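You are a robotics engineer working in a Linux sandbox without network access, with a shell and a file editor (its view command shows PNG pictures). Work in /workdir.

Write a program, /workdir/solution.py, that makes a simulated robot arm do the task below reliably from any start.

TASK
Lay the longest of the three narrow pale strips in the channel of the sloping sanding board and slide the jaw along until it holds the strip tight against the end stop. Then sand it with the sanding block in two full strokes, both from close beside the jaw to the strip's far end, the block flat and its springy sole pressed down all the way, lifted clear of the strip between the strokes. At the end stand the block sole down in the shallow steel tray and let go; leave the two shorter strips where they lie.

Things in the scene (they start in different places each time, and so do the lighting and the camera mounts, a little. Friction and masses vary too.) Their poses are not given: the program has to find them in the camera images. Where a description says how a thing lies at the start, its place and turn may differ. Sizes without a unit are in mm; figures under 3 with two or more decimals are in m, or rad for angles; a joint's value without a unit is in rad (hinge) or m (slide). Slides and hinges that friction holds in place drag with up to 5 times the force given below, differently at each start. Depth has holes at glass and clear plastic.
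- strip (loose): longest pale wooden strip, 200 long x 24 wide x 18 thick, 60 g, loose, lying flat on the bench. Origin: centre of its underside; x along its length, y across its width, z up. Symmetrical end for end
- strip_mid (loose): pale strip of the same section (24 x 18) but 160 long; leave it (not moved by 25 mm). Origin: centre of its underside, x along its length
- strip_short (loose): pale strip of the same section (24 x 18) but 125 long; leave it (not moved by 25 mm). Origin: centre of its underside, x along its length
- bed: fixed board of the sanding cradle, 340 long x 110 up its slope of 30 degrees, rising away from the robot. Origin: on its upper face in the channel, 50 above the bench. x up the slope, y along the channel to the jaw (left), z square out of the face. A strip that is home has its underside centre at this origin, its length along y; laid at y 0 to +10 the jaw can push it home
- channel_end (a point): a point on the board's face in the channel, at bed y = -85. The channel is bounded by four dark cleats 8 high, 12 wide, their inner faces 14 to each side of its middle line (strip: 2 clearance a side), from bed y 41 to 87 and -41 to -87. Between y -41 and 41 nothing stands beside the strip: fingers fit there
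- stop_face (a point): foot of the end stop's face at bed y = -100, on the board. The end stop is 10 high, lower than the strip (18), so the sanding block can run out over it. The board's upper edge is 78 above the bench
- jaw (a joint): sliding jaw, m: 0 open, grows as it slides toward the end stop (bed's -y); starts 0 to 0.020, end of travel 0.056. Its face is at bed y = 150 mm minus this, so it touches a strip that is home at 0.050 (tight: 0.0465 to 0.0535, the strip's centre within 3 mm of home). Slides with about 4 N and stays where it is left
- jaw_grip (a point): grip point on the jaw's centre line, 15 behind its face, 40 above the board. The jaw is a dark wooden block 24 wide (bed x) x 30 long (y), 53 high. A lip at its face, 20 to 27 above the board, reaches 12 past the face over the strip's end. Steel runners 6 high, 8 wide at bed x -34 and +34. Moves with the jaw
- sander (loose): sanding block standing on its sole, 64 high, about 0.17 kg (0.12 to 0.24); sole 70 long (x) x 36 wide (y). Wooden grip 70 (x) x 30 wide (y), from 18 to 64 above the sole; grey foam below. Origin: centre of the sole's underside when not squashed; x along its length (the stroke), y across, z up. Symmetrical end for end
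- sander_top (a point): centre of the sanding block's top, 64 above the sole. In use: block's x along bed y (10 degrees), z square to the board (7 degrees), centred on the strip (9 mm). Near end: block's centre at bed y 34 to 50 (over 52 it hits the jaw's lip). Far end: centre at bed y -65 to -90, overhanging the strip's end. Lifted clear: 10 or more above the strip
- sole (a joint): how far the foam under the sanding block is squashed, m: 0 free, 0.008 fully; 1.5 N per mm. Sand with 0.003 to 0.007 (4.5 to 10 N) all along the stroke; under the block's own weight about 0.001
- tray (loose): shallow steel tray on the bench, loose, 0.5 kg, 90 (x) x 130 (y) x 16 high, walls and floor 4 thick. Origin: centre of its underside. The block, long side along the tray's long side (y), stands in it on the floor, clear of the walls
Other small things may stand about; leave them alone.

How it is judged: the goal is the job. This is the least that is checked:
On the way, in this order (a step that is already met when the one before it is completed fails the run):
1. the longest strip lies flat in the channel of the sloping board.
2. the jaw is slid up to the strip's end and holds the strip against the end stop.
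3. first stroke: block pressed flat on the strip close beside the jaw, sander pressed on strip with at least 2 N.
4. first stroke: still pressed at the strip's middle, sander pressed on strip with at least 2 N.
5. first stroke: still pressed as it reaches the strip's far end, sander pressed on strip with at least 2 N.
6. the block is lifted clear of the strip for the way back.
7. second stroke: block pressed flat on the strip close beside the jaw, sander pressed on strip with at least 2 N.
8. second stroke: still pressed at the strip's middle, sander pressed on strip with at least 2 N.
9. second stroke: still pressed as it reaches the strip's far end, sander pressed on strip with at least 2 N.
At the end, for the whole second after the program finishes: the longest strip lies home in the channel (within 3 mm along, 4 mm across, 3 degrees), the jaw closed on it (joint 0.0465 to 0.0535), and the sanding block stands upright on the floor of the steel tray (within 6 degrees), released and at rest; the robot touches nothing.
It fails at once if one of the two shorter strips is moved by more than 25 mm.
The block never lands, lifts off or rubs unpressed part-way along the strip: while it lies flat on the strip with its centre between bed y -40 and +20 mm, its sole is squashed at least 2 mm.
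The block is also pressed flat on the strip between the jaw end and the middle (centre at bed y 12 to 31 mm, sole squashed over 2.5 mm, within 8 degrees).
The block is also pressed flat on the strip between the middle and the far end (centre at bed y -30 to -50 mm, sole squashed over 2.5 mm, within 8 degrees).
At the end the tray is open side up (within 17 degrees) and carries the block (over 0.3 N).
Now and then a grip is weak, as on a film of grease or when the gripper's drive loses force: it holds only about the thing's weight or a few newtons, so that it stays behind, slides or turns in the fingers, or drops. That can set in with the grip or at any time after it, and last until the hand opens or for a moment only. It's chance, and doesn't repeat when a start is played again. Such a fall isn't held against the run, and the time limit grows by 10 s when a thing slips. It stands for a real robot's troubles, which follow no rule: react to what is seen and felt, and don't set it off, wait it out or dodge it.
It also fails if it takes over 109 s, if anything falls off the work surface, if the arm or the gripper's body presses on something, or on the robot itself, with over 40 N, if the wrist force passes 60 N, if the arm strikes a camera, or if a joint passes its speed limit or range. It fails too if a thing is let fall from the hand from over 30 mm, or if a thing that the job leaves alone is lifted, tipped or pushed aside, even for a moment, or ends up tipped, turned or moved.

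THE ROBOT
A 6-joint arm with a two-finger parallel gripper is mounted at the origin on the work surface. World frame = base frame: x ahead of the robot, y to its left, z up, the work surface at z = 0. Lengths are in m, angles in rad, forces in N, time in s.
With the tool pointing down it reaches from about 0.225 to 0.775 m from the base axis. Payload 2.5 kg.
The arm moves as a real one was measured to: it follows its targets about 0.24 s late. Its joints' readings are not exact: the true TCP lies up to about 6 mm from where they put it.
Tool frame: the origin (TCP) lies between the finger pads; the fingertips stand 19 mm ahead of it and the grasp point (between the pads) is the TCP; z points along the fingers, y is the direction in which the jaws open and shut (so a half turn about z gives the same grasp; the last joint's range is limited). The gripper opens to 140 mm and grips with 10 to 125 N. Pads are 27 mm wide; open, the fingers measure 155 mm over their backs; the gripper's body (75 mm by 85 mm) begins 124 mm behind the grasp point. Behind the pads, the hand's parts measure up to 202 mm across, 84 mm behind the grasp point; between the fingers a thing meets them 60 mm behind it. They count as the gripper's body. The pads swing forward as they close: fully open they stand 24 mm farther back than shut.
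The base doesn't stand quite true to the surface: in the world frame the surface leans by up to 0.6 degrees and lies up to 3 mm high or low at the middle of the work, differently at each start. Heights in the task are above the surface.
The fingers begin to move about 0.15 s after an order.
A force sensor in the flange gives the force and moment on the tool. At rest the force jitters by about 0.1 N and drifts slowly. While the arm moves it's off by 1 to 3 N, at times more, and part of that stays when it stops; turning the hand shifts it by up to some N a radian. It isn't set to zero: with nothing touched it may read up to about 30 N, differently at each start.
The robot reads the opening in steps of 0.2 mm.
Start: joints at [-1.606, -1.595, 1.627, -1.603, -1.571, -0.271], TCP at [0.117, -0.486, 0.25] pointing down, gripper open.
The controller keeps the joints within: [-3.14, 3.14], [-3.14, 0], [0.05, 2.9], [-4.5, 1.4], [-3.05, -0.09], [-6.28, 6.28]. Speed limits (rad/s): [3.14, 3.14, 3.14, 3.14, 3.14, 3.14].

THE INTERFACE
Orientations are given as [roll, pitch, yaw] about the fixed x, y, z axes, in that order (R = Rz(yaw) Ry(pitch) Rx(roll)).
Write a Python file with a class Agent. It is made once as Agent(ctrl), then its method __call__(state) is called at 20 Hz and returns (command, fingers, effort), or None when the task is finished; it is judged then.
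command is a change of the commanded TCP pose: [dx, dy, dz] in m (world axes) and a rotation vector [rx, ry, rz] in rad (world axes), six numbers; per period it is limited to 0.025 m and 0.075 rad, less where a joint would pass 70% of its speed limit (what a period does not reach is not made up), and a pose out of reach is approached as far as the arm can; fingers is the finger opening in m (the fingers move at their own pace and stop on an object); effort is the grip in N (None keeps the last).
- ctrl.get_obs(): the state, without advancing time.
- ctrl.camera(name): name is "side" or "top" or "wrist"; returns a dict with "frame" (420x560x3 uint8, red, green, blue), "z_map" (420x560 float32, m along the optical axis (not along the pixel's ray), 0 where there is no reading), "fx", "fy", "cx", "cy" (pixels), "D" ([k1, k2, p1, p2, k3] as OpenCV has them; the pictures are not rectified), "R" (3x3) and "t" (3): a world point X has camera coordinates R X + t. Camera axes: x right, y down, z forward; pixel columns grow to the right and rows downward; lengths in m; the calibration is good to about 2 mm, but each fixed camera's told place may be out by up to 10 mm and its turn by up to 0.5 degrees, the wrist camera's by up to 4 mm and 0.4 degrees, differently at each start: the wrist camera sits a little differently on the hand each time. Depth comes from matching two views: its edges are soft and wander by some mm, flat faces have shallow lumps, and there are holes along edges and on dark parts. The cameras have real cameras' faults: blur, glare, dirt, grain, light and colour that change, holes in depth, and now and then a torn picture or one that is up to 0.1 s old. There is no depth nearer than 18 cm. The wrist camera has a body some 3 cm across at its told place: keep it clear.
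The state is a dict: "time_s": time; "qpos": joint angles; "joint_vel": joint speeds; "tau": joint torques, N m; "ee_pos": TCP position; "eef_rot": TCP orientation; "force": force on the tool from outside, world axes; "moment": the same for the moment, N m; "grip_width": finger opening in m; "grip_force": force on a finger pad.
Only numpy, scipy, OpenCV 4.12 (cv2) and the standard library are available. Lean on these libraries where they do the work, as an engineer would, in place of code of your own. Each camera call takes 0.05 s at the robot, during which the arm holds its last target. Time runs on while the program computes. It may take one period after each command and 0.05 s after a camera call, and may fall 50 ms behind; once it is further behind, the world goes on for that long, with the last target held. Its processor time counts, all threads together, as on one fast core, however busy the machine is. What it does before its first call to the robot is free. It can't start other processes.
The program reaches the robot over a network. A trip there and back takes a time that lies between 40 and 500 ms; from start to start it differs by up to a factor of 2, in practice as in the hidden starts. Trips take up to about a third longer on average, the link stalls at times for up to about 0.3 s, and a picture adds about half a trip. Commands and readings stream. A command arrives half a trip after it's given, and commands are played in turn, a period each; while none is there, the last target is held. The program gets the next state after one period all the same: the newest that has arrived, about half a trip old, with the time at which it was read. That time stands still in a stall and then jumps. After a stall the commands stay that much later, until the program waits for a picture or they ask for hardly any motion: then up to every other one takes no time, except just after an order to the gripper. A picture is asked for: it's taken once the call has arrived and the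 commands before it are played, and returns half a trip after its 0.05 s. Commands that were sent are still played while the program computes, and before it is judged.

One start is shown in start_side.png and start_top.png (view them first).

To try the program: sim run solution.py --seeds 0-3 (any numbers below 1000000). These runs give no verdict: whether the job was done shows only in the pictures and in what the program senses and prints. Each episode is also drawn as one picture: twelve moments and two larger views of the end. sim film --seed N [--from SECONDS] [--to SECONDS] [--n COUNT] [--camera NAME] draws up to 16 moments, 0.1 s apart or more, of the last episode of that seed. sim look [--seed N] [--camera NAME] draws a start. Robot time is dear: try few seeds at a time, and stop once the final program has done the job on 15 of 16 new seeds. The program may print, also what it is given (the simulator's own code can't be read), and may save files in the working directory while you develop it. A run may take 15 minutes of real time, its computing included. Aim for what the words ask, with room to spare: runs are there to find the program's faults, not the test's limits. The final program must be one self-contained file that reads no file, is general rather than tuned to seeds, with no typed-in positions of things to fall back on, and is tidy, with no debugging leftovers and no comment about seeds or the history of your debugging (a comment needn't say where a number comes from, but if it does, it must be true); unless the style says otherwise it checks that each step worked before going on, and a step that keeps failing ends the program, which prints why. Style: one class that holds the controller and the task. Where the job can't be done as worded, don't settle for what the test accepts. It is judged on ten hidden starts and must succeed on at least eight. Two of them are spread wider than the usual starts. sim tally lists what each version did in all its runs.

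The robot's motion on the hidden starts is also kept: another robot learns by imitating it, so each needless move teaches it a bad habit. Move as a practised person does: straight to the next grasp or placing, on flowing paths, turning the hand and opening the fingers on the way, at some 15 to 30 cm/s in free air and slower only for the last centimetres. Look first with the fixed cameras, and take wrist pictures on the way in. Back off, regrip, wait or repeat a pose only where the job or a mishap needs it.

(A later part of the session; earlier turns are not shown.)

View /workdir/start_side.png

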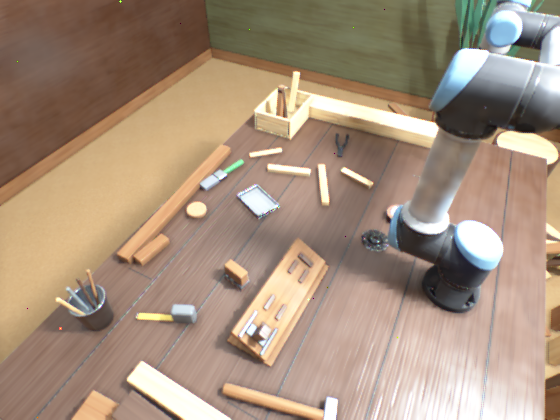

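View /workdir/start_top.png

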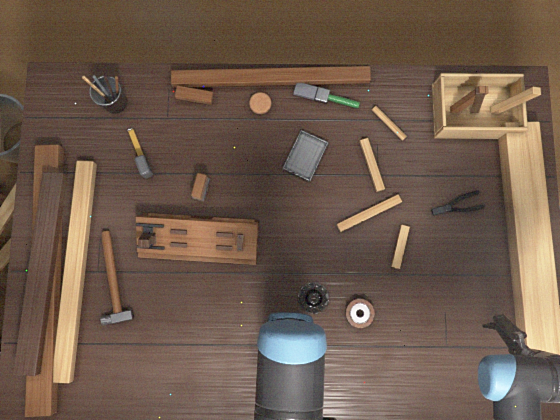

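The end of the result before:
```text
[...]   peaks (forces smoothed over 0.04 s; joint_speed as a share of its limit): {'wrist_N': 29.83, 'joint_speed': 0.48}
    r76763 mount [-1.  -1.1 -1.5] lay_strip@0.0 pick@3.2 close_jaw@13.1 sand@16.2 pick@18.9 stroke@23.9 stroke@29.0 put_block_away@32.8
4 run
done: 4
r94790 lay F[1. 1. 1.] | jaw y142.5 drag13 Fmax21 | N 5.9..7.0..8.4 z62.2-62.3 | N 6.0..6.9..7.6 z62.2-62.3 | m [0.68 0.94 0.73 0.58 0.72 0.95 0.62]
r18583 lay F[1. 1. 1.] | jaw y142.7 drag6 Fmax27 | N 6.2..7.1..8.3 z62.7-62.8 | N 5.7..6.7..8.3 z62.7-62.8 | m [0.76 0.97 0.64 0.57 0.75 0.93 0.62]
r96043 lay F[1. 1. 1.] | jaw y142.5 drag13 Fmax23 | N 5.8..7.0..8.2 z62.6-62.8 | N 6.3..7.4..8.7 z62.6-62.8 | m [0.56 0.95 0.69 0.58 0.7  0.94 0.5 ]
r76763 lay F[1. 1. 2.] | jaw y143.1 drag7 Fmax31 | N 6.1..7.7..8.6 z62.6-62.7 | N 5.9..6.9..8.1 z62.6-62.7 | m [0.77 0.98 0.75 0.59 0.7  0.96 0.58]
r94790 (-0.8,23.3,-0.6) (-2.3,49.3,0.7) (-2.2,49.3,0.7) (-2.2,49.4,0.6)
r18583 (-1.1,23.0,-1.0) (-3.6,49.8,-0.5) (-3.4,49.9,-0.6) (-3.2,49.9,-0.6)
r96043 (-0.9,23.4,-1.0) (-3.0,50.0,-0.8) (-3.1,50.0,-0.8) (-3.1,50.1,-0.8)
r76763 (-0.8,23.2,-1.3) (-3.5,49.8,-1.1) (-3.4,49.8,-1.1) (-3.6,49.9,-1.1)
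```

```bash
cd /workdir && sed -n 1,430p solution.py
```

```bash
cd /workdir && sed -n 430,870p solution.py
```

```text
"""Clamp the longest strip in the sanding cradle, sand it twice and put the block away.

Poses are 4x4 matrices in the world frame; lengths are in m. The job is a chain of generators
that yield one commanded tool pose per control period. A step that finds something wrong raises
RuntimeError and is started again from wherever things are then.
"""
from collections import deque
from types import SimpleNamespace

import cv2
import numpy as np
from numpy.linalg import inv, norm
from scipy import fft, ndimage
from scipy.spatial.transform import Rotation

PERIOD = 0.05
FAST, NEAR, SLOW, STROKE = 0.28, 0.16, 0.05, 0.07  # m/s
TURN_RATE, JOINT_RATE = 1.3, 1.7  # rad/s
WRIST_BACK = 0.3243  # from the wrist's centre to the TCP
LINKS = [(0.1625, 0, np.pi / 2), (0, -0.425, 0), (0, -0.3922, 0),  # Denavit-Hartenberg d, a, alpha
         (0.1333, 0, np.pi / 2), (0.0997, 0, -np.pi / 2), (WRIST_BACK, 0, 0)]
TIP, PAD_HALF, WIDE_OPEN = 0.019, 0.0135, 0.140
HEADROOM = 0.125  # a height that clears everything in the working area
DOWN = np.diag([1.0, -1.0, -1.0, 1.0])  # turns a frame with z up into a tool frame
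TRIES = 5

SLOPE, BED_HEIGHT = np.radians(30), 0.050
STRIP_L, STRIP_W, STRIP_H = 0.200, 0.024, 0.018
BLOCK_L, BLOCK_W, BLOCK_H = 0.070, 0.030, 0.064
TRAY_FLOOR = 0.004
LAY_Y, NEAR_END, FAR_END = 0.006, 0.042, -0.078  # along the channel
JAW_L, JAW_H, JAW_BACK, JAW_TIGHT = 0.030, 0.053, 0.180, 0.050
SOLE_RATE, SQUASH, LEAST_SQUASH = 1500.0, 0.0053, 0.0026  # N/m, m, m

# Outlines are lists of boxes: x from, x to, y from, y to, top, height of the step round it.
STRIP = [(-STRIP_L / 2, STRIP_L / 2, -STRIP_W / 2, STRIP_W / 2, STRIP_H, STRIP_H)]
BLOCK = [(-BLOCK_L / 2, BLOCK_L / 2, -BLOCK_W / 2, BLOCK_W / 2, BLOCK_H, 0.040)]
TRAY = [(-0.045, 0.045, -0.065, 0.065, 0.016, 0.012)]
BOARD = [(-0.0545, 0.0545, -0.154, 0.186, 0.0, 0.012)]
CLEATS = [(x, x + 0.012, y, y + 0.046, 0.008, 0.008) for x in (-0.026, 0.014) for y in (-0.087, 0.041)]
BED = BOARD + CLEATS + [(-0.025, 0.025, -0.116, -0.100, 0.010, 0.010)]
GOOD_MATCH = 0.3

# The faces a fallen thing may show: length, width and the thing's thickness under the face.
STRIP_FACES = {"top": (STRIP_L, STRIP_W, STRIP_H), "edge": (STRIP_L, STRIP_H, STRIP_W)}
BLOCK_FACES = {"top": (BLOCK_L, BLOCK_W, BLOCK_H), "side": (BLOCK_L, BLOCK_H, 0.032),
               "end": (BLOCK_H, BLOCK_W, BLOCK_L), "sole": (BLOCK_L, 0.036, BLOCK_H)}

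CELL, MAP_CORNER, MAP_SHAPE = 0.004, np.array([0.12, -0.64]), (192, 320)
PLACES = np.moveaxis(np.indices(MAP_SHAPE), 0, -1) * CELL + MAP_CORNER


def frame(x=0.0, y=0.0, z=0.0, roll=0.0, pitch=0.0, yaw=0.0):
    pose = np.eye(4)
    pose[:3, :3] = Rotation.from_euler("xyz", [roll, pitch, yaw]).as_matrix()
    pose[:3, 3] = x, y, z
    return pose


def apply(pose, points):
    return points @ pose[:3, :3].T + pose[:3, 3]


def yaw_of(pose):
    return np.arctan2(pose[1, 0], pose[0, 0])


def facing(pose, yaw):
    """The pose or its half turn about its own z, whichever points nearer to `yaw`."""
    return pose if np.cos(yaw_of(pose) - yaw) >= 0 else pose @ frame(yaw=np.pi)


def difference(pose, origin):
    """The shift and rotation vector, in world axes, that take `origin` to `pose`."""
    return np.r_[(pose - origin)[:3, 3], cv2.Rodrigues(pose[:3, :3] @ origin[:3, :3].T)[0].ravel()]


def moved(origin, change):
    """The inverse of `difference`."""
    pose = origin.copy()
    pose[:3, 3] += change[:3]
    pose[:3, :3] = cv2.Rodrigues(change[3:])[0] @ origin[:3, :3]
    return pose


class Agent:
    def __init__(self, ctrl):
        cv2.setNumThreads(1)
        self.ctrl = ctrl
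        self.state = self.target = None
        self.opening, self.effort = WIDE_OPEN, 20.0
        self.readings = deque(maxlen=4)  # TCP position and force in tool axes
        self.force_zero = np.zeros(3)
        self.mount = None  # told pose of the wrist camera in the tool frame
        self.mount_error = np.zeros(3)
        self.top_error = np.eye(4)  # takes poses seen from the top to where the wrist camera sees them
        self.scene = self.bed = self.tray = self.jaw_travel = None
        # start: where the top camera saw it. lost: where it left the hand. grip: TCP above its underside.
        # The efforts are light, so that a thing that meets something early slides in the fingers.
        self.strip = SimpleNamespace(name="strip", boxes=STRIP, faces=STRIP_FACES, width=STRIP_W,
                                     grip=TIP + 0.004, effort=10.0, start=None, lost=None)
        self.block = SimpleNamespace(name="block", boxes=BLOCK, faces=BLOCK_FACES, width=BLOCK_W,
                                     grip=0.048, effort=25.0, start=None, lost=None)
        self.held = self.held_width = self.in_hand = None
        self.gripping = 0.0  # when the pads last pressed on something
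        self.strokes = 0
        self.steps = self.run()

    def __call__(self, state):
        self.sense(state)
        if self.target is None:
            self.target = self.tool()
        if self.held and state["grip_force"] < 0.6 * self.held.effort:
            self.effort = max(self.effort, 3 * self.held.effort)  # the grip is fading: squeeze harder
        try:
            if self.held and (state["grip_width"] < self.held_width - 0.008 or state["time_s"] > self.gripping + 0.6):
                thing = self.forget_held()
                pose = self.steps.throw(RuntimeError(f"the {thing.name} slipped out of the fingers"))
            else:
                pose = next(self.steps)
        except StopIteration:
            return None
        command, self.target = difference(pose, self.target), pose
        return command, self.opening, self.effort

    # ---------------------------------------------------------------- the job

    def run(self):
        for step in (self.survey, self.lay_strip, self.close_jaw, self.sand, self.put_block_away):
            for _ in range(TRIES):
                try:
                    yield from step()
                    break
                except RuntimeError as trouble:
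                    print(f"{self.state['time_s']:.1f} s, {step.__name__}: {trouble}")
            else:
                print(f"Giving up: {step.__name__} failed {TRIES} times.")
                return
        print("Done: the strip is clamped and sanded, and the block stands in the tray.")

    def lay_strip(self):
        if not self.held:
            yield from self.fetch(self.strip, np.radians(-60))
        yield from self.travel(self.over_bed(LAY_Y, 0.072))
        self.in_hand, self.bed = yield from self.see(
            "the strip over the channel", self.locate_held, self.locate_bed, settle=0.4)
        # A strip that has turned between the pads is turned back by the board.
        pitch = np.arcsin((DOWN @ self.in_hand)[2, 0])
        level = frame(pitch=np.clip(pitch, -0.05, 0.05) - pitch) @ self.in_hand
        laid = self.bed @ frame(y=LAY_Y, z=0.002, yaw=-np.pi / 2) @ inv(level)
        yield from self.move((laid @ frame(z=-0.025), NEAR), (laid @ frame(z=-0.008), SLOW), contact=laid)
        yield from self.creep(laid, 0.012, 6.0)
        if (inv(laid) @ self.tool())[2, 3] < -0.0035:
            raise RuntimeError("the strip catches on the cleats")
        yield from self.release(STRIP_W + 0.018)
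        yield from self.move((self.over_bed(LAY_Y, 0.07), NEAR), (self.over_bed(0.10, 0.09), FAST, 0.002),
                             (self.behind_jaw(-0.01, 0.088), FAST))
        _, self.jaw_travel = yield from self.see("the strip lying in the channel", self.locate_laid, self.measure_jaw)

    def close_jaw(self):
        """Push the jaw from behind with the shut fingers until the force rises above its drag."""
        if self.jaw_travel is None:
            yield from self.move((self.behind_jaw(-0.01, 0.088), NEAR))
            self.jaw_travel, = yield from self.see("the jaw", self.measure_jaw)
            if abs(self.jaw_travel - JAW_TIGHT) < 0.002:
                return
        travel, self.jaw_travel = self.jaw_travel, None
        yield from self.move((self.behind_jaw(travel - 0.012), NEAR), (self.behind_jaw(JAW_TIGHT - 0.006), SLOW),
                             (self.behind_jaw(JAW_TIGHT + 0.0035), 0.025), contact=self.behind_jaw(JAW_TIGHT))
        yield from self.hold(0.4)
        stopped = yield from self.creep(self.behind_jaw(JAW_TIGHT + 0.009), 0.003, 5.0)
        beyond = (inv(self.behind_jaw(JAW_TIGHT)) @ self.tool())[0, 3]
        yield from self.move((self.behind_jaw(JAW_TIGHT - 0.012), NEAR))
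        if not stopped or not -0.002 < beyond < 0.005:
            raise RuntimeError("the jaw was not felt to close on the strip")

    def sand(self):
        if not self.held:
            yield from self.fetch(self.block, yaw_of(self.over_bed(0, 0)))
            yield from self.travel(self.on_strip(NEAR_END, 0.035))
        while self.strokes < 2:
            self.in_hand, = yield from self.see("the block in the hand", self.locate_held)
            slid = frame(z=self.block.grip) @ DOWN @ self.in_hand
            if norm(slid[:3, 3]) > 0.011 or abs(slid[2, 0]) > 0.2:
                yield from self.move((self.on_strip(NEAR_END, 0.01), SLOW), (self.on_strip(NEAR_END, -0.001), 0.025))
                sound = False
            else:
                sound = yield from self.stroke()
            self.strokes += sound
            if not sound:
                yield from self.regrip_on_strip()
            if self.strokes < 2:
                yield from self.move((self.target @ frame(z=-0.032), NEAR), (self.on_strip(NEAR_END, 0.025), FAST))
            if not sound:
                raise RuntimeError("the block slid in the fingers")

    def stroke(self):
        """Press the block on beside the jaw and run it to the far end; returns whether it stayed pressed."""
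        touch, normal = self.on_strip(NEAR_END, 0.0), self.bed[:3, 2]
        down, _ = self.plan(self.target, [(self.on_strip(NEAR_END, 0.002), 0.12),
                                          (self.on_strip(NEAR_END, -SQUASH), 0.011)])
        along, _ = self.plan(down[-1], [(self.on_strip(FAR_END, -SQUASH), STROKE)])
        deeper, sound = 0.0, True
        for pose in down + down[-1:] * 4 + along:
            position, force = self.felt()
            depth = (touch[:3, 3] - position) @ normal
            squash = force @ (normal @ touch[:3, :3]) / SOLE_RATE
            if depth < -0.012:
                self.tare()
            # How much of the hand's travel has not gone into the sole.
            give = depth - squash if depth > 0 or (depth > -0.012 and squash > 0.0015) else 0.0
            if give > SQUASH - LEAST_SQUASH:
                sound, self.effort = False, 100.0
            if not sound and norm((pose - touch)[:3, 3]) < 0.016:  # never stop part-way along the strip
                break
            # The force is too unsteady in motion to correct the last millimetre.
            wanted = min(give - np.clip(give, -0.001, 0.001), 0.006)
            deeper += np.clip(wanted - deeper, -0.0015, 0.0005)
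            yield frame(*-normal * deeper) @ pose
        return sound

    def regrip_on_strip(self):
        """Grip the block afresh, with the fingers opened too little to let it topple."""
        y = (inv(self.bed) @ self.target @ self.in_hand)[1, 3]
        yield from self.hold(0.2)
        yield from self.release(BLOCK_W + 0.012)
        block = self.bed @ frame(y=y, z=STRIP_H, yaw=-np.pi / 2)
        yield from self.move((block @ frame(z=self.block.grip) @ DOWN, SLOW))
        yield from self.grip(self.block, block, BLOCK_W)

    def put_block_away(self):
        if not self.held:
            yield from self.fetch(self.block, yaw_of(self.target))
        across = frame(yaw=np.pi / 2)
        rough = facing(self.top_error @ self.tray @ across, yaw_of(self.target)) @ inv(across)
        yield from self.travel(rough @ across @ frame(z=0.06) @ inv(self.in_hand))
        self.in_hand, tray = yield from self.see(
            "the block over the tray", self.locate_held, lambda view: self.locate(view, rough, TRAY))
        spot = tray @ across @ frame(z=TRAY_FLOOR)
        stood = spot @ frame(z=-0.0012) @ inv(self.in_hand)
        yield from self.move((frame(z=0.012) @ stood, NEAR), (stood, 0.03))
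        yield from self.hold(0.15)
        yield from self.release(BLOCK_W + 0.024)
        yield from self.move((stood @ frame(z=-0.08), NEAR))
        yield from self.see("the block standing in the tray", lambda view: self.locate_at(view, spot, BLOCK, 0.018))

    def over_bed(self, y, z):
        """Tool square to the board above the channel, its camera toward the end stop."""
        return self.bed @ frame(0, y, z, yaw=-np.pi / 2) @ DOWN

    def behind_jaw(self, travel, z=0.05):
        """Tool pose that has the fingers' side at the back of the jaw when it has slid this far."""
        return self.over_bed(JAW_BACK + PAD_HALF - travel, z)

    def on_strip(self, y, gap):
        """Tool pose that has the block's sole `gap` above the strip."""
        return self.bed @ frame(0, y, STRIP_H + gap, yaw=-np.pi / 2) @ inv(self.in_hand)

    # ---------------------------------------------------------------- picking up

    def fetch(self, thing, yaw):
        """Pick the thing up by its long sides, with the tool's x as near to `yaw` as may be."""
        if thing.lost is None:
            rough = facing(self.top_error @ thing.start, yaw)
            yield from self.travel(rough @ frame(z=HEADROOM + TIP) @ DOWN, thing.width + 0.024)
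            thing.lost = rough[:2, 3]
            pose, view = yield from self.see(
                f"the {thing.name}", lambda view: self.locate(view, rough, thing.boxes), lambda view: view)
            self.top_error = frame(*(pose - thing.start)[:3, 3])
            if thing is self.strip:
                self.bed = self.top_error @ self.bed
        else:
            pose, view = yield from self.recover(thing)
            pose = facing(pose, yaw)
        grasps = [pose @ frame(x, 0, thing.grip + up) @ DOWN for up in (0, 0.006) for x in (0, 0.014, -0.014)]
        yield from self.pick(thing, pose, thing.width, grasps, view)

    def pick(self, thing, pose, width, grasps, view):
        """Take the thing at `pose` by the first of the grasps that has room in the picture."""
        ahead = np.nan_to_num(self.points(view, view.tool)[..., 2])
        # Leave out the fingers and the stray points along edges.
        solid = (ahead > TIP + 0.015) & (ndimage.morphological_gradient(ahead, 3) < 0.008)
        points = self.points(view, np.eye(4))[solid][::4]
        options = [(grasp, width + slack) for grasp in grasps if self.in_reach(grasp) for slack in (0.024, 0.012)]
        if not options:
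            raise RuntimeError(f"the {thing.name} is out of reach")
        grasp, opening = min(options, key=lambda option: self.crowding(points, *option) // 15)
        if self.crowding(points, grasp, opening) > 100:
            raise RuntimeError(f"there is no room to grip the {thing.name}")
        back = min(0.05 + 2 * norm((inv(grasp) @ self.target)[:2, 3]), 0.12, norm((grasp - self.target)[:3, 3]))
        yield from self.move((grasp @ frame(z=-back), FAST, opening), (grasp @ frame(z=-0.01), NEAR), (grasp, SLOW))
        yield from self.grip(thing, pose, width)

    @staticmethod
    def crowding(points, tool, opening):
        """How many of the points the hand would touch at this pose."""
        x, y, z = apply(inv(tool), points).T
        inside = (abs(x) < np.interp(z, [-0.17, -0.12, -0.04], [0.09, 0.045, 0.016])) & (z < TIP + 0.001)
        inside &= abs(y) < opening / 2 + np.interp(z, [-0.084, -0.04, -0.03], [0.055, 0.02, 0.009])
        return np.count_nonzero(inside & ((abs(y) > opening / 2 - 0.002) | (z < -0.055)))

    def grip(self, thing, pose, width):
        def firm():
            return self.state["grip_force"] > 0.7 * thing.effort and abs(self.state["grip_width"] - width) < 0.005

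        yield from self.hold(0.2)
        for _ in range(2):
            self.opening, self.effort = 0.0, thing.effort
            gripped = yield from self.wait_for(firm, 1.6)
            self.held, self.held_width, self.in_hand = thing, width, inv(self.target) @ pose
            if gripped:
                return
            yield from self.release(max(width, self.state["grip_width"]) + 0.012)
        raise RuntimeError(f"no firm grip on the {thing.name}")

    def release(self, opening):
        width = self.state["grip_width"]
        self.forget_held()
        self.opening = opening
        if not (yield from self.wait_for(lambda: self.state["grip_width"] > width + 0.003)):
            raise RuntimeError("the fingers do not open")

    def forget_held(self):
        thing, self.held = self.held, None
        thing.lost = self.state["ee_pos"][:2]
        return thing

    # ---------------------------------------------------------------- after a fall

    def recover(self, thing):
        """Find a lost thing and turn it the right way up; returns its pose and the picture that shows it."""
        for _ in range(4):
            kind, face, view = yield from self.find_fallen(thing)
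            if kind == "top":
                if face[2, 2] > 0.995:  # the tilt of so narrow a face is uncertain by a few degrees
                    face = frame(*face[:3, 3], yaw=yaw_of(face))
                return face @ frame(z=-thing.faces[kind][2]), view
            if thing is self.strip:
                yield from self.roll_strip(face, view)
            else:
                yield from self.turn_block(kind, face, view)
        raise RuntimeError(f"the {thing.name} will not lie the right way up")

    def find_fallen(self, thing):
        """Look down from high up until the thing's upper face is in full view; returns its kind and pose."""
        spots, tried = [thing.lost, (self.bed @ frame(x=-0.1))[:2, 3], thing.start[:2, 3]], []
        while spots and len(tried) < 5:
            spot = spots.pop(0)
            tried.append(spot)
            x, y = spot * np.clip(norm(spot), 0.3, 0.74) / norm(spot)
            yield from self.travel(frame(x, y, 0.21, yaw=yaw_of(self.target)) @ DOWN, WIDE_OPEN)
            yield from self.arrive()
            view = yield from self.look(PERIOD)
            fits = [(kind, *self.fit_outline(view, face, [(-a / 2, a / 2, -b / 2, b / 2, 0, 0.012)], 0.015, 0.1))
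                    for face in self.new_faces(view, thing) for kind, (a, b, _) in thing.faces.items()]
            if not fits:
                continue
            kind, face, match = max(fits, key=lambda fit: fit[2] - 0.2 * (fit[0] == "sole"))
            if match > GOOD_MATCH and norm((face - view.tool)[:2, 3]) < 0.15:
                return kind, face, view
            spot = face[:2, 3] - 0.04 * view.tool[:2, 0]
            if min(norm(spot - other) for other in tried) > 0.02:
                spots.insert(0, spot)
        raise RuntimeError(f"the {thing.name} is nowhere to be seen")

    def new_faces(self, view, thing):
        """Yield the upper faces, x along their length, of what was not there at the start and may be the thing."""
        bench = self.fit_face(view, frame(*view.tool[:2, 3]), (0.2, 0.2), 0.0, 0.02)
        if bench is None:
            return
        height = self.points(view, bench)[..., 2]
        cells = np.float32((self.points(view, self.top_error)[..., :2] - MAP_CORNER) / CELL)
        before = cv2.remap(self.scene, cells[..., 1], cells[..., 0], cv2.INTER_NEAREST, borderValue=1.0)
        bed = self.locate_bed(view)
        x, y, z = np.moveaxis(self.points(view, self.bed if bed is None else bed), -1, 0)
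        # Just above the cleats, the jaw and, by the time the block is handled, the clamped strip.
        clamped = thing is self.block
        cradle = np.select([abs(x) > 0.017, y > (0.083 if clamped else 0.113)], [0.012, JAW_H + 0.005], 0.012 + 0.01 * clamped)
        on_board = (abs(x) < 0.06) & (abs(y - 0.016) < 0.175) & (z > -0.005)
        new = np.where(on_board, z > cradle, height > before + 0.010) & (height < 0.15)
        blobs, _ = ndimage.label(ndimage.binary_opening(ndimage.binary_closing(new), iterations=2))
        sizes = np.bincount(blobs[blobs > 0])
        length, tilts = thing.faces["top"][0], np.radians(np.arange(-44, 45, 2))
        for blob in np.argsort(-sizes)[:min(4, np.count_nonzero(sizes > 400))]:
            points = self.points(view, np.eye(4))[(blobs == blob) & new].astype(float)
            centre = frame(*points.mean(axis=0))
            face = centre @ self.fullest_plane(apply(inv(centre), points), tilts, tilts)
            points = apply(inv(face), points)
            (x, y), size, angle = cv2.minAreaRect(np.float32(points[abs(points[:, 2]) < 0.004, :2]))
            face = face @ frame(x, y, yaw=np.radians(angle + 90 * (size[1] > size[0])))
            face = self.fit_face(view, face, (0.4 * max(size), 0.4 * min(size)), 0.0, 0.005)
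            if face is not None and 0.4 < max(size) / length < 1.3:
                yield face

    def roll_strip(self, face, view):
        """Pick up a strip that stands on its edge and tip it over where it lay at the start."""
        centre = facing(face, yaw_of(self.target)) @ frame(z=-STRIP_W / 2)
        yield from self.pick(self.strip, centre, STRIP_H, [centre @ frame(z=TIP + 0.002) @ DOWN], view)
        start = facing(self.top_error @ self.strip.start, yaw_of(self.target))
        yield from self.set_down([start @ frame(z=0.017, roll=roll) for roll in (-0.8, 0.8)], 0.006)

    def turn_block(self, kind, face, view):
        """Give a fallen block a quarter turn toward upright: grip leaning one way, set down leaning the other."""
        length, width, thickness = BLOCK_FACES[kind]
        if kind != "end":
            face, length, width = face @ frame(yaw=np.pi / 2), width, length
        x, y, z = np.moveaxis(self.points(view, face), -1, 0)
        on_face = (abs(y) < 0.4 * width) & (abs(z) < 0.006)
        red, _, blue = np.moveaxis(view.colour, -1, 0)
        wood = [np.mean((2 * red - blue)[on_face & (abs(side * x - 0.36 * length) < 0.1 * length)]) for side in (1, -1)]
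        if wood[0] < wood[1]:  # the grey foam marks the sole's end
            face = face @ frame(yaw=np.pi)
        # The face's x now points to the block's top, which is to come up.
        hand = facing(DOWN, yaw_of(self.target) - yaw_of(face))
        square, *leaning = (frame(0.12 * length, 0, max(0.027 - thickness, -0.02), pitch=lean) @ hand
                            for lean in (0.0, 0.74, 0.66))
        start = self.top_error @ self.block.start
        carried = norm((face - start)[:2, 3]) < 0.01
        grasps = [face @ grasp for grasp in leaning if carried or self.cramped(face @ grasp, width + 0.012) < 40]
        yield from self.pick(self.block, face, width, grasps + [face @ square], view)
        places = [start @ frame(yaw=yaw) for yaw in np.radians(np.arange(0, 360, 20))]
        if abs(self.in_hand[2, 0]) > 0.3:
            turned = inv(frame(-length / 2, 0, -thickness / 2, pitch=np.pi / 2))
            yield from self.set_down([place @ turned for place in places], 0.016)
        else:  # there was no room to lean: carry it, as it lies, to where there is
            lying = frame(z=thickness + 0.003, pitch=0.1 * (kind == "side"))  # it rests on the rim of its wider sole
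            places = sorted((place @ lying for place in places),
                            key=lambda place: self.cramped(place @ leaning[0], width + 0.03, spare=0.05))
            yield from self.set_down(places[:2], 0.016)
```

```text

    def set_down(self, poses, slack):
        """Put the held thing at whichever of the poses has room for the hand and needs the least turning."""
        opening = self.held_width + slack
        tool = min((pose @ inv(self.in_hand) for pose in poses),
                   key=lambda tool: norm(difference(tool, self.target)[3:]) + self.cramped(tool, opening, spare=0.03))
        yield from self.travel(frame(z=0.015) @ tool)
        yield from self.move((frame(z=0.006) @ tool, SLOW), contact=tool)
        yield from self.creep(tool, 0.012, 4.0)
        yield from self.release(opening)
        yield from self.move((self.target @ frame(z=-0.05), 0.08))

    def cramped(self, tool, opening, spare=0.0):
        """How many cells of the standing scene the hand would touch; very many if it is out of reach."""
        scene = apply(self.top_error, np.dstack([PLACES, self.scene])[self.scene > 0])
        return self.crowding(scene, tool, opening) + 1000 * (not self.in_reach(tool, spare))

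    @staticmethod
    def in_reach(tool, spare=0.0):
        """Whether the hand points well down, with the wrist neither folded onto the shoulder nor too far out."""
        wrist = apply(tool, np.array([0, 0, -WRIST_BACK])) - [0, 0, LINKS[0][0]]
        return tool[2, 2] < -0.6 and 0.19 + spare < norm(wrist[:2]) < 0.82 - spare and norm(wrist) > 0.28

    # ---------------------------------------------------------------- motion and touch

    def sense(self, state):
        self.state = state
        if state["grip_force"] > 0.05:
            self.gripping = state["time_s"]
        self.readings.append([state["ee_pos"], state["force"] @ self.tool()[:3, :3]])

    def tool(self):
        return frame(*self.state["ee_pos"], *self.state["eef_rot"])

    def felt(self):
        """Smoothed TCP position, and force in tool axes counted from the last `tare`."""
        position, force = np.mean(self.readings, axis=0)
        return position, force - self.force_zero

    def tare(self):
        self.force_zero = np.mean(self.readings, axis=0)[1]

    def hold(self, seconds):
        for _ in range(round(seconds / PERIOD)):
            yield self.target

    def wait_for(self, condition, seconds=2.0):
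        for _ in range(round(seconds / PERIOD)):
            if condition():
                return True
            yield self.target
        return False

    def arrive(self):
        """Wait for the arm to reach its target; if the controller has cut the move short, go on from there."""
        if not (yield from self.wait_for(lambda: norm(difference(self.tool(), self.target)[:3]) < 0.001)):
            self.target = self.tool()

    @staticmethod
    def joints_toward(pose, joints):
        """One damped Newton step of the joint angles toward a nearby tool pose."""
        links = [np.diag([-1.0, -1.0, 1.0, 1.0])]
        angles = joints - [0, 0, 0, 0, 0, np.pi / 2]  # the hand sits a quarter turn round on the flange
        for c, s, (d, a, alpha) in zip(np.cos(angles), np.sin(angles), LINKS):
            ca, sa = np.cos(alpha), np.sin(alpha)
            links.append(links[-1] @ [[c, -s * ca, s * sa, a * c], [s, c * ca, -c * sa, a * s],
                                      [0, sa, ca, d], [0, 0, 0, 1]])
        axes, pivots = np.array(links[:-1])[:, :3, 2], np.array(links[:-1])[:, :3, 3]
        jacobian = np.c_[np.cross(axes, links[-1][:3, 3] - pivots), axes].T
        return joints + jacobian.T @ np.linalg.solve(jacobian @ jacobian.T + 1e-5 * np.eye(6),
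                                                     difference(pose, links[-1]))

    def plan(self, origin, legs):
        """The poses and finger openings, one per period, along legs of (pose, speed[, opening]), corners rounded."""
        nodes, times, openings = [np.zeros(6)], [0.0], [self.opening]
        joints = self.state["qpos"]
        for _ in range(3):
            joints = self.joints_toward(origin, joints)
        for pose, speed, *opening in legs:
            for node in np.linspace(nodes[-1], difference(pose, origin), 13)[1:]:
                step, before = node - nodes[-1], joints
                joints = self.joints_toward(moved(origin, node), joints)
                times.append(times[-1] + max(norm(step[:3]) / speed, norm(step[3:]) / TURN_RATE,
                                             abs(joints - before).max() / JOINT_RATE, 1e-6))
                nodes.append(node)
                openings += opening or openings[-1:]
        clock = np.arange(-2 * PERIOD, times[-1] + 4 * PERIOD, PERIOD)
        path = np.stack([np.interp(clock, times, axis) for axis in np.transpose(nodes)], axis=1)
        poses = [moved(origin, node) for node in ndimage.uniform_filter1d(path, 7, axis=0, mode="nearest")]
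        return poses, np.take(openings, np.searchsorted(times, clock), mode="clip").tolist()

    def move(self, *legs, contact=None):
        """Follow the legs, zeroing the force until the hand is about to reach the pose `contact`."""
        for pose, self.opening in zip(*self.plan(self.target, legs)):
            if contact is not None and norm(self.state["ee_pos"] - contact[:3, 3]) > 0.004:
                self.tare()
            else:
                contact = None
            yield pose

    def travel(self, goal, opening=None):
        """Back out along the tool's axis, cross at a safe height and come down on `goal`."""
        height = HEADROOM + (self.held.grip if self.held else TIP)
        legs = []
        if self.target[2, 3] < height - 0.01:
            out = self.target @ frame(z=-0.03)
            legs = [(out, NEAR), (frame(z=max(height - out[2, 3], 0)) @ out, FAST)]
        rise = max(height - goal[2, 3], 0)
        yield from self.move(*legs, (frame(z=rise) @ goal, FAST, opening or self.opening), (goal, NEAR))

    def creep(self, goal, speed, limit):
        """Go straight to `goal`, or stop where more than `limit` N resists; returns True if it did.

        The target leads the arm by 6 mm at most, which bounds the force in spite of the delay.
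        """
        way = (goal - self.target)[:3, 3]
        left = norm(way)
        way /= left
        for _ in range(round((left / speed + 1.5) / PERIOD)):
            behind = (goal[:3, 3] - self.state["ee_pos"]) @ way
            if -self.felt()[1] @ (way @ goal[:3, :3]) > limit:
                yield frame(*-way * max(left, behind)) @ goal
                return True
            if behind < 0.001:
                break
            left = min(left, max(left - speed * PERIOD, behind - 0.006, 0))
            yield frame(*-way * left) @ goal
        return False

    # ---------------------------------------------------------------- pictures

    def picture(self, name):
        """A rectified picture, with its depth as points (nan where there is none)."""
        shot = self.ctrl.camera(name)
        lens = np.array([[shot["fx"], 0, shot["cx"]], [0, shot["fy"], shot["cy"]], [0, 0, 1]])
        size = shot["z_map"].shape
        maps = cv2.initUndistortRectifyMap(lens, np.asarray(shot["D"]), None, lens, size[::-1], cv2.CV_32FC1)
        depth = cv2.remap(shot["z_map"], *maps, cv2.INTER_NEAREST)
        depth[depth <= 0] = np.nan
        row, col = np.indices(size)
        rays = np.dstack([(col - shot["cx"]) / shot["fx"], (row - shot["cy"]) / shot["fy"], np.ones(size)])
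        pose = np.eye(4)
        pose[:3] = np.c_[shot["R"], shot["t"]]
        return SimpleNamespace(lens=lens, pose=inv(pose), cloud=np.float32(rays * depth[..., None]),
                               colour=np.float32(cv2.remap(shot["frame"], *maps, cv2.INTER_LINEAR)))

    @staticmethod
    def points(view, pose):
        """The picture's points in the frame `pose`."""
        return cv2.transform(view.cloud, (inv(pose) @ view.pose)[:3])

    def look(self, settle):
        """A wrist picture once the arm has all but stopped, with the tool pose it was taken at."""
        yield from self.hold(settle)
        view = self.picture("wrist")
        view.tool = view.pose @ inv(self.mount)
        view.pose = view.tool @ frame(*-self.mount_error) @ self.mount
        if norm((view.tool - self.target)[:3, 3]) > 0.02:
            yield from self.arrive()
        return view

    def see(self, what, *finders, settle=0.25):
        """What each of the finders makes of a wrist picture; a bad picture is taken again."""
        for _ in range(3):
            view = yield from self.look(settle)
            found = [finder(view) for finder in finders]
            if all(item is not None for item in found):
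                return found
            settle = PERIOD
        raise RuntimeError(f"cannot see {what}")

    def calibrate_wrist_camera(self):
        """Find how far the camera's told place is out, from the inner faces of the wide open pads."""
        view = self.picture("wrist")
        self.mount = inv(self.tool()) @ view.pose
        points = self.points(view, self.tool()).reshape(-1, 3)
        errors = []
        for side in (-0.5, 0.5):
            pad = points - [0, side * self.state["grip_width"], TIP - 0.024]
            pad = pad[np.all(abs(pad) < [0.022, 0.010, 0.030], axis=1)]
            if len(pad) > 300:
                y = np.median(pad[:, 1])
                x, _, z = pad[abs(pad[:, 1] - y) < 0.0008].T
                errors.append([np.percentile(x, [2, 98]).mean(), y, np.percentile(z, 98) + 0.002])
        if not errors:
            raise RuntimeError("cannot see the finger pads")
        self.mount_error = np.clip(np.mean(errors, axis=0), -0.008, 0.008)

    # ---------------------------------------------------------------- the view from the top

    def survey(self):
        """Rough poses of everything, before the arm moves."""
        yield from self.hold(PERIOD)
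        self.calibrate_wrist_camera()
        view, middle = self.picture("top"), frame(x=0.5)
        bench = self.fit_face(view, middle, (0.3, 0.45), 0.0, 0.04)
        if bench is None:
            raise RuntimeError("the top camera does not show the bench")
        view.pose = middle @ inv(bench) @ view.pose
        height, spectra = self.top_maps(view)

        def best(name, boxes, guesses, least):
            pose, match = max((self.fit_outline(view, guess, boxes, 0.012, 0.12) for guess in guesses),
                              key=lambda fit: fit[1])
            if match < least:
                raise RuntimeError(f"the top camera does not show the {name}")
            return pose

        yaws = np.arange(0, 180, 6)
        strips = self.search(spectra, STRIP[0], lambda x, y: STRIP_H, 1, yaws, count=4)
        blocks = self.search(spectra, BLOCK[0], lambda x, y: BLOCK_H, 2, yaws[::2])
        trays = self.search(spectra, TRAY[0], lambda x, y: 0.005 + 0.004 * ((abs(x) > 0.035) | (abs(y) > 0.055)),
                            -4, yaws[::2])
        beds = self.search(spectra, (-0.048, 0.048, *BOARD[0][2:4]), lambda x, y: BED_HEIGHT + x * np.tan(SLOPE),
                           0, np.arange(-48, 49, 6))
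        self.strip.start = best("longest strip", STRIP, strips, 0.24)
        self.block.start = best("block", BLOCK, blocks, 0.1)
        self.tray = best("tray", TRAY, trays, 0.0)
        board = self.fit_face(view, beds[0] @ frame(z=BED_HEIGHT, pitch=-SLOPE), (0.04, 0.14), 0.0, 0.015)
        if board is None:
            raise RuntimeError("the top camera does not show the cradle")
        board = best("cradle", BOARD, [board], 0.1)
        self.bed = frame(*board[:3, 3], pitch=-SLOPE, yaw=yaw_of(board))

        def covered(pose, box, margin):
            local = apply(inv(pose), np.dstack([PLACES, np.zeros(MAP_SHAPE)]))
            return (abs(local[..., 0]) < box[1] + margin) & (abs(local[..., 1]) < box[3] + margin)

        # The heights of all that stays where it is.
        height[height < 0.008] = 0
        height[covered(self.strip.start, STRIP[0], 0.01) | covered(self.block.start, BLOCK[0], 0.02)] = 0
        height[covered(self.tray, TRAY[0], 0.002)] = TRAY[0][4]
        self.scene = np.float32(np.maximum(ndimage.maximum_filter(height, 3),
                                           ndimage.maximum_filter(height * (height > 0.085), 7)))

    def top_maps(self, view):
        """A height map of the bench, and the spectra that `search` correlates with."""
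        points = self.points(view, np.eye(4)).reshape(-1, 3)
        red, _, blue = (cv2.GaussianBlur(view.colour, (0, 0), 1) + 8).reshape(-1, 3).T
        cells = (points[:, :2] - MAP_CORNER) / CELL + 0.5
        inside = np.all((cells > 0) & (cells < MAP_SHAPE), axis=1) & (abs(points[:, 2] - 0.06) < 0.08)
        cells = np.ravel_multi_index(cells[inside].astype(int).T, MAP_SHAPE)
        count, height, warmth = (
            cv2.GaussianBlur(np.bincount(cells, values[inside], np.prod(MAP_SHAPE)).reshape(MAP_SHAPE), (0, 0), 0.6)
            for values in (np.ones(len(points)), points[:, 2], (red - blue) / (red + blue)))
        seen = count > 0.2
        height, warmth = height / (count + 1e-6), warmth / (count + 1e-6)
        warmth = np.clip(warmth - np.median(warmth[seen]), -0.15, 0.05)
        return height, fft.rfft2(np.float32([height ** 2, height, np.ones(MAP_SHAPE), warmth] * seen))

    @staticmethod
    def search(spectra, box, relief, wooden, yaws, count=1):
        """The places where the height map is most like the footprint `box` raised to relief(x, y).

        `wooden` weighs a colour warmer (positive) or greyer (negative) than the surroundings.
        """
        x0, x1, y0, y1 = box[:4]
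        radius = int(np.hypot(max(-x0, x1), max(-y0, y1)) / CELL) + 8
        u, v = np.mgrid[-radius:radius + 1, -radius:radius + 1] * CELL
        costs = []
        for yaw in np.radians(yaws):
            x, y = u * np.cos(yaw) + v * np.sin(yaw), v * np.cos(yaw) - u * np.sin(yaw)
            inside = np.minimum.reduce([x - x0, x1 - x, y - y0, y1 - y])
            body, window = np.clip(inside / 0.01 + 0.5, 0, 1), inside > -0.02
            shape, ring = body * relief(x, y), window & (body == 0)
            # Squared difference over the window; a cell without depth counts as half a miss.
            kernels = np.array([window, -2 * shape, 0.5 * shape ** 2]) / np.sum(shape ** 2)
            tint = wooden * (ring / ring.sum() - body / body.sum())
            kernels = fft.rfft2(np.float32([*kernels, tint]), s=MAP_SHAPE)
            costs.append(fft.irfft2(np.sum(spectra * kernels.conj(), axis=0), s=MAP_SHAPE))
        costs = np.roll(costs, (radius, radius), axis=(1, 2))
        distance = norm(PLACES, axis=-1)
        best = np.where((distance > 0.24) & (distance < 0.82), costs.min(axis=0), np.inf)
        poses = []
        for _ in range(count):
            i, j = np.unravel_index(best.argmin(), MAP_SHAPE)
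            poses.append(frame(*PLACES[i, j], yaw=np.radians(yaws[costs[:, i, j].argmin()])))
            best[norm(PLACES - PLACES[i, j], axis=-1) < 0.04] = np.inf
        return poses

    # ---------------------------------------------------------------- exact poses (None if not seen)

    def locate(self, view, rough, boxes):
        """A thing that stands on the bench near `rough`."""
        bench = self.fit_face(view, rough, (0.14, 0.14), 0.0, 0.02)
        if bench is None:
            return None
        pose, match = self.fit_outline(view, bench, boxes, 0.03, 0.2)
        return frame(*pose[:3, 3], yaw=yaw_of(pose)) if match > GOOD_MATCH else None

    def locate_at(self, view, place, boxes, reach):
        """A thing that lies flat on the plane of `place`, within `reach` of it."""
        pose, match = self.fit_outline(view, place, boxes, reach, 0.1)
        _, half_x, _, half_y, top, _ = boxes[0]
        pose = self.fit_face(view, pose, (half_x - 0.004, half_y - 0.004), top, 0.01, narrow=True)
        if pose is None or match < GOOD_MATCH:
            return None
        error = inv(place) @ pose
        return pose if abs(error[2, 3]) + half_x * abs(error[2, 0]) < 0.005 else None

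    def locate_laid(self, view):
        strip = self.locate_at(view, self.bed @ frame(y=LAY_Y, yaw=-np.pi / 2), STRIP, 0.012)
        return strip if strip is not None and abs((inv(self.bed) @ strip)[0, 3]) < 0.006 else None

    def locate_bed(self, view):
        board = self.fit_face(view, self.bed, (0.04, 0.14), 0.0, 0.02)
        if board is None:
            return None
        pose, match = self.fit_outline(view, board, BED, 0.02, 0.06)
        return pose if match > GOOD_MATCH else None

    def measure_jaw(self, view):
        """How far the jaw has slid, from the middle of its top."""
        x, y, z = self.points(view, self.bed).reshape(-1, 3).T
        y = y[(abs(x) < 0.015) & (y > 0.08) & (y < JAW_BACK + 0.01) & (abs(z - JAW_H) < 0.003)]
        return JAW_BACK - JAW_L / 2 - np.percentile(y, [3, 97]).mean() if len(y) > 200 else None

    def locate_held(self, view):
        """The held thing's pose in the tool frame, wherever it has slid or turned between the pads."""
        _, half_x, _, half_y, top, _ = self.held.boxes[0]
        hand = view.tool @ DOWN
        points = self.points(view, hand).reshape(-1, 3)
        points = points[(abs(points[:, 1]) < half_y - 0.004) & (norm(points, axis=1) < half_x + 0.03)]
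        if len(points) < 300:
            return None
        face = self.fullest_plane(points, [0.0], np.radians(np.arange(-40, 41)), reach=0.03)
        x, _, z = apply(inv(face), points).T
        if np.count_nonzero(abs(z) < 0.002) < 300:
            return None
        pose = hand @ face @ frame(np.percentile(x[abs(z + 0.005) < 0.007], 99) - half_x, 0, -top)
        pose = self.fit_face(view, pose, (half_x - 0.003, half_y - 0.004), top, 0.005, narrow=True)
        if pose is not None and self.held is self.strip:
            pose, match = self.fit_outline(view, pose, STRIP, 0.006, 0.02)
            pose = pose if match > GOOD_MATCH else None
        return None if pose is None else inv(view.tool) @ pose

    @staticmethod
    def fullest_plane(points, rolls, pitches, reach=0.06):
        """Among planes with these tilts, within `reach` of the origin, the one that holds most points."""
        tilts = np.stack(np.meshgrid(rolls, pitches), axis=-1).reshape(-1, 2)
        heights = Rotation.from_euler("xy", tilts).apply([0, 0, 1]) @ points[::1 + len(points) // 600].T
        bins = np.arange(-reach, reach, 0.001)
        counts = ndimage.gaussian_filter1d([np.histogram(row, bins)[0] * 1.0 for row in heights], 1)
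        tilt, level = np.unravel_index(counts.argmax(), counts.shape)
        return frame(0, 0, 0, *tilts[tilt]) @ frame(z=bins[level] + 0.0005)

    def fit_face(self, view, pose, half, level, reach, narrow=False):
        """Shift and tilt `pose` so that its plane z = level lies on the seen face of half size `half`.

        A narrow face is not tilted across.
        """
        points = self.points(view, pose @ frame(z=level)).reshape(-1, 3)
        points = points[np.all(abs(points) < [*half, reach], axis=1)]
        if len(points) < 150:
            return None
        points = points[::1 + len(points) // 6000].astype(float)
        terms = np.c_[points[:, 0], points[:, 1] * (not narrow), np.ones(len(points))]
        plane = self.fullest_plane(points, [0.0], [0.0], reach)[:3, 3]
        for band in (0.006, 0.004, 0.004, 0.003, 0.002):
            near = abs(points[:, 2] - terms @ plane) < band
            plane = np.linalg.lstsq(terms[near], points[near, 2], rcond=None)[0]
        return pose @ frame(z=level + plane[2], roll=np.arctan(plane[1]), pitch=-np.arctan(plane[0])) @ frame(z=-level)

    def fit_outline(self, view, pose, boxes, reach, turn):
        """Slide and turn `pose` in its own plane until the boxes' outlines lie on the seen edges.

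        Returns the pose and how well the worst of the sides in sight matches (0 to 1).
        """
        size = np.abs(np.array(boxes)[:, :4]).max()
        for count in (12, 8, 6):
            shifts, turns = np.linspace(-reach, reach, 2 * count + 1), np.linspace(-turn, turn, 13)
            limit = reach + turn * size + 0.01 * norm((view.pose - pose)[:3, 3])
            offsets = np.linspace(-limit, limit, 101)
            centre, normal, by_depth, by_colour, sight = self.edge_profiles(view, pose, boxes, offsets)
            moves = np.stack(np.meshgrid(shifts, shifts, turns), axis=-1).reshape(-1, 3)
            levers = np.c_[normal[:, :2], np.cross(centre, normal)[:, 2]]
            score = sum(np.interp(moves @ lever, offsets, rating)
                        for lever, rating in zip(levers, by_depth + 0.7 * by_colour))
            best = moves[score.argmax()]
            pose = pose @ frame(*best[:2], yaw=best[2])
            reach, turn = reach / 4, turn / 3
        found, sight = (np.array([np.interp(best @ lever, offsets, row) for lever, row in zip(levers, rows)])
                        for rows in (by_depth, sight))
        sides = [normal[:, :2] @ way > 0.5 for way in ([1, 0], [-1, 0], [0, 1], [0, -1])]
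        matches = [found[side].sum() / sight[side].sum() for side in sides if sight[side].sum() > 0.3]
        return pose, min(matches) if len(matches) >= 3 else 0.0

    def edge_profiles(self, view, pose, boxes, offsets):
        """Cut the boxes' outlines into pieces and rate each piece as an edge at each outward offset.

        Returns the pieces' centres, their normals, the ratings from depth and from colour (up to 1),
        and how much of each piece is in sight.
        """
        to_camera = inv(view.pose) @ pose
        eye = inv(to_camera)[:3, 3]
        pieces = []
        for x0, x1, y0, y1, top, drop in boxes:
            corners = np.array([[x0, y0], [x1, y0], [x1, y1], [x0, y1], [x0, y0]])
            for a, b in zip(corners, corners[1:]):
                count = int(norm(b - a) / 0.025) + 1
                span, normal = (b - a) / count, np.array([b[1] - a[1], a[0] - b[0]]) / norm(b - a)
                # A wall that faces the camera shows its step half way down.
                z = top - drop / 2 * (normal @ (eye[:2] - a) > 0)
                pieces += [np.r_[a + span * (k + 0.5), z, span, 0, normal, 0, top, drop] for k in range(count)]
        centre, span, normal, top, drop = np.split(np.array(pieces)[:, None, None], [3, 6, 9, 10], axis=-1)
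        grid = centre + span * np.linspace(-0.4, 0.4, 14)[:, None, None] + normal * offsets[:, None]
        pixels = apply(to_camera, grid) @ view.lens.T
        pixels = np.float32(pixels[..., :2] / pixels[..., 2:]).reshape(-1, len(offsets), 2)

        def sample(image):
            return cv2.remap(image, pixels, None, cv2.INTER_LINEAR).reshape(*grid.shape[:3], -1)

        height = self.points(view, pose)[..., 2]
        hole = np.isnan(height)
        height = sample(np.where(hole, cv2.medianBlur(np.nan_to_num(height, nan=-1.0), 5), height))
        pixel = norm(eye) / view.lens[0, 0]
        sigma = max(1.3 * pixel / (offsets[1] - offsets[0]), 1.0)
        clear = (sample(cv2.medianBlur(np.float32(~hole), 5)) > 0.99) & (height < top + 0.006 + 2 * pixel)
        clear = ndimage.minimum_filter1d(clear, 2 * round(2 * sigma) + 1, axis=2, mode="nearest")

        def slope(values):
            steps = ndimage.gaussian_filter1d(values, sigma, axis=2, order=1, mode="nearest")
            return (steps * clear).mean(axis=1) * sigma * np.sqrt(2 * np.pi)

        # A step counts in full if it is at least as high as the box's and starts from the box's top.
        window = 2 * round(4 * sigma) + 1
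        brink = ndimage.maximum_filter1d(np.clip((height - top) / drop + 1.5, 0, 1), window, axis=2)
        by_depth = -slope(np.maximum(height, top - 0.15))[..., 0]
        by_depth /= np.maximum(ndimage.maximum_filter1d(abs(by_depth), window), drop[:, 0, 0])
        by_depth *= brink.mean(axis=(1, 3))
        by_colour = norm(slope(sample(view.colour)), axis=-1)
        by_colour /= by_colour.max(axis=1, keepdims=True) + 10
        return centre[:, 0, 0], normal[:, 0, 0], by_depth, by_colour, clear.mean(axis=(1, 3))
```

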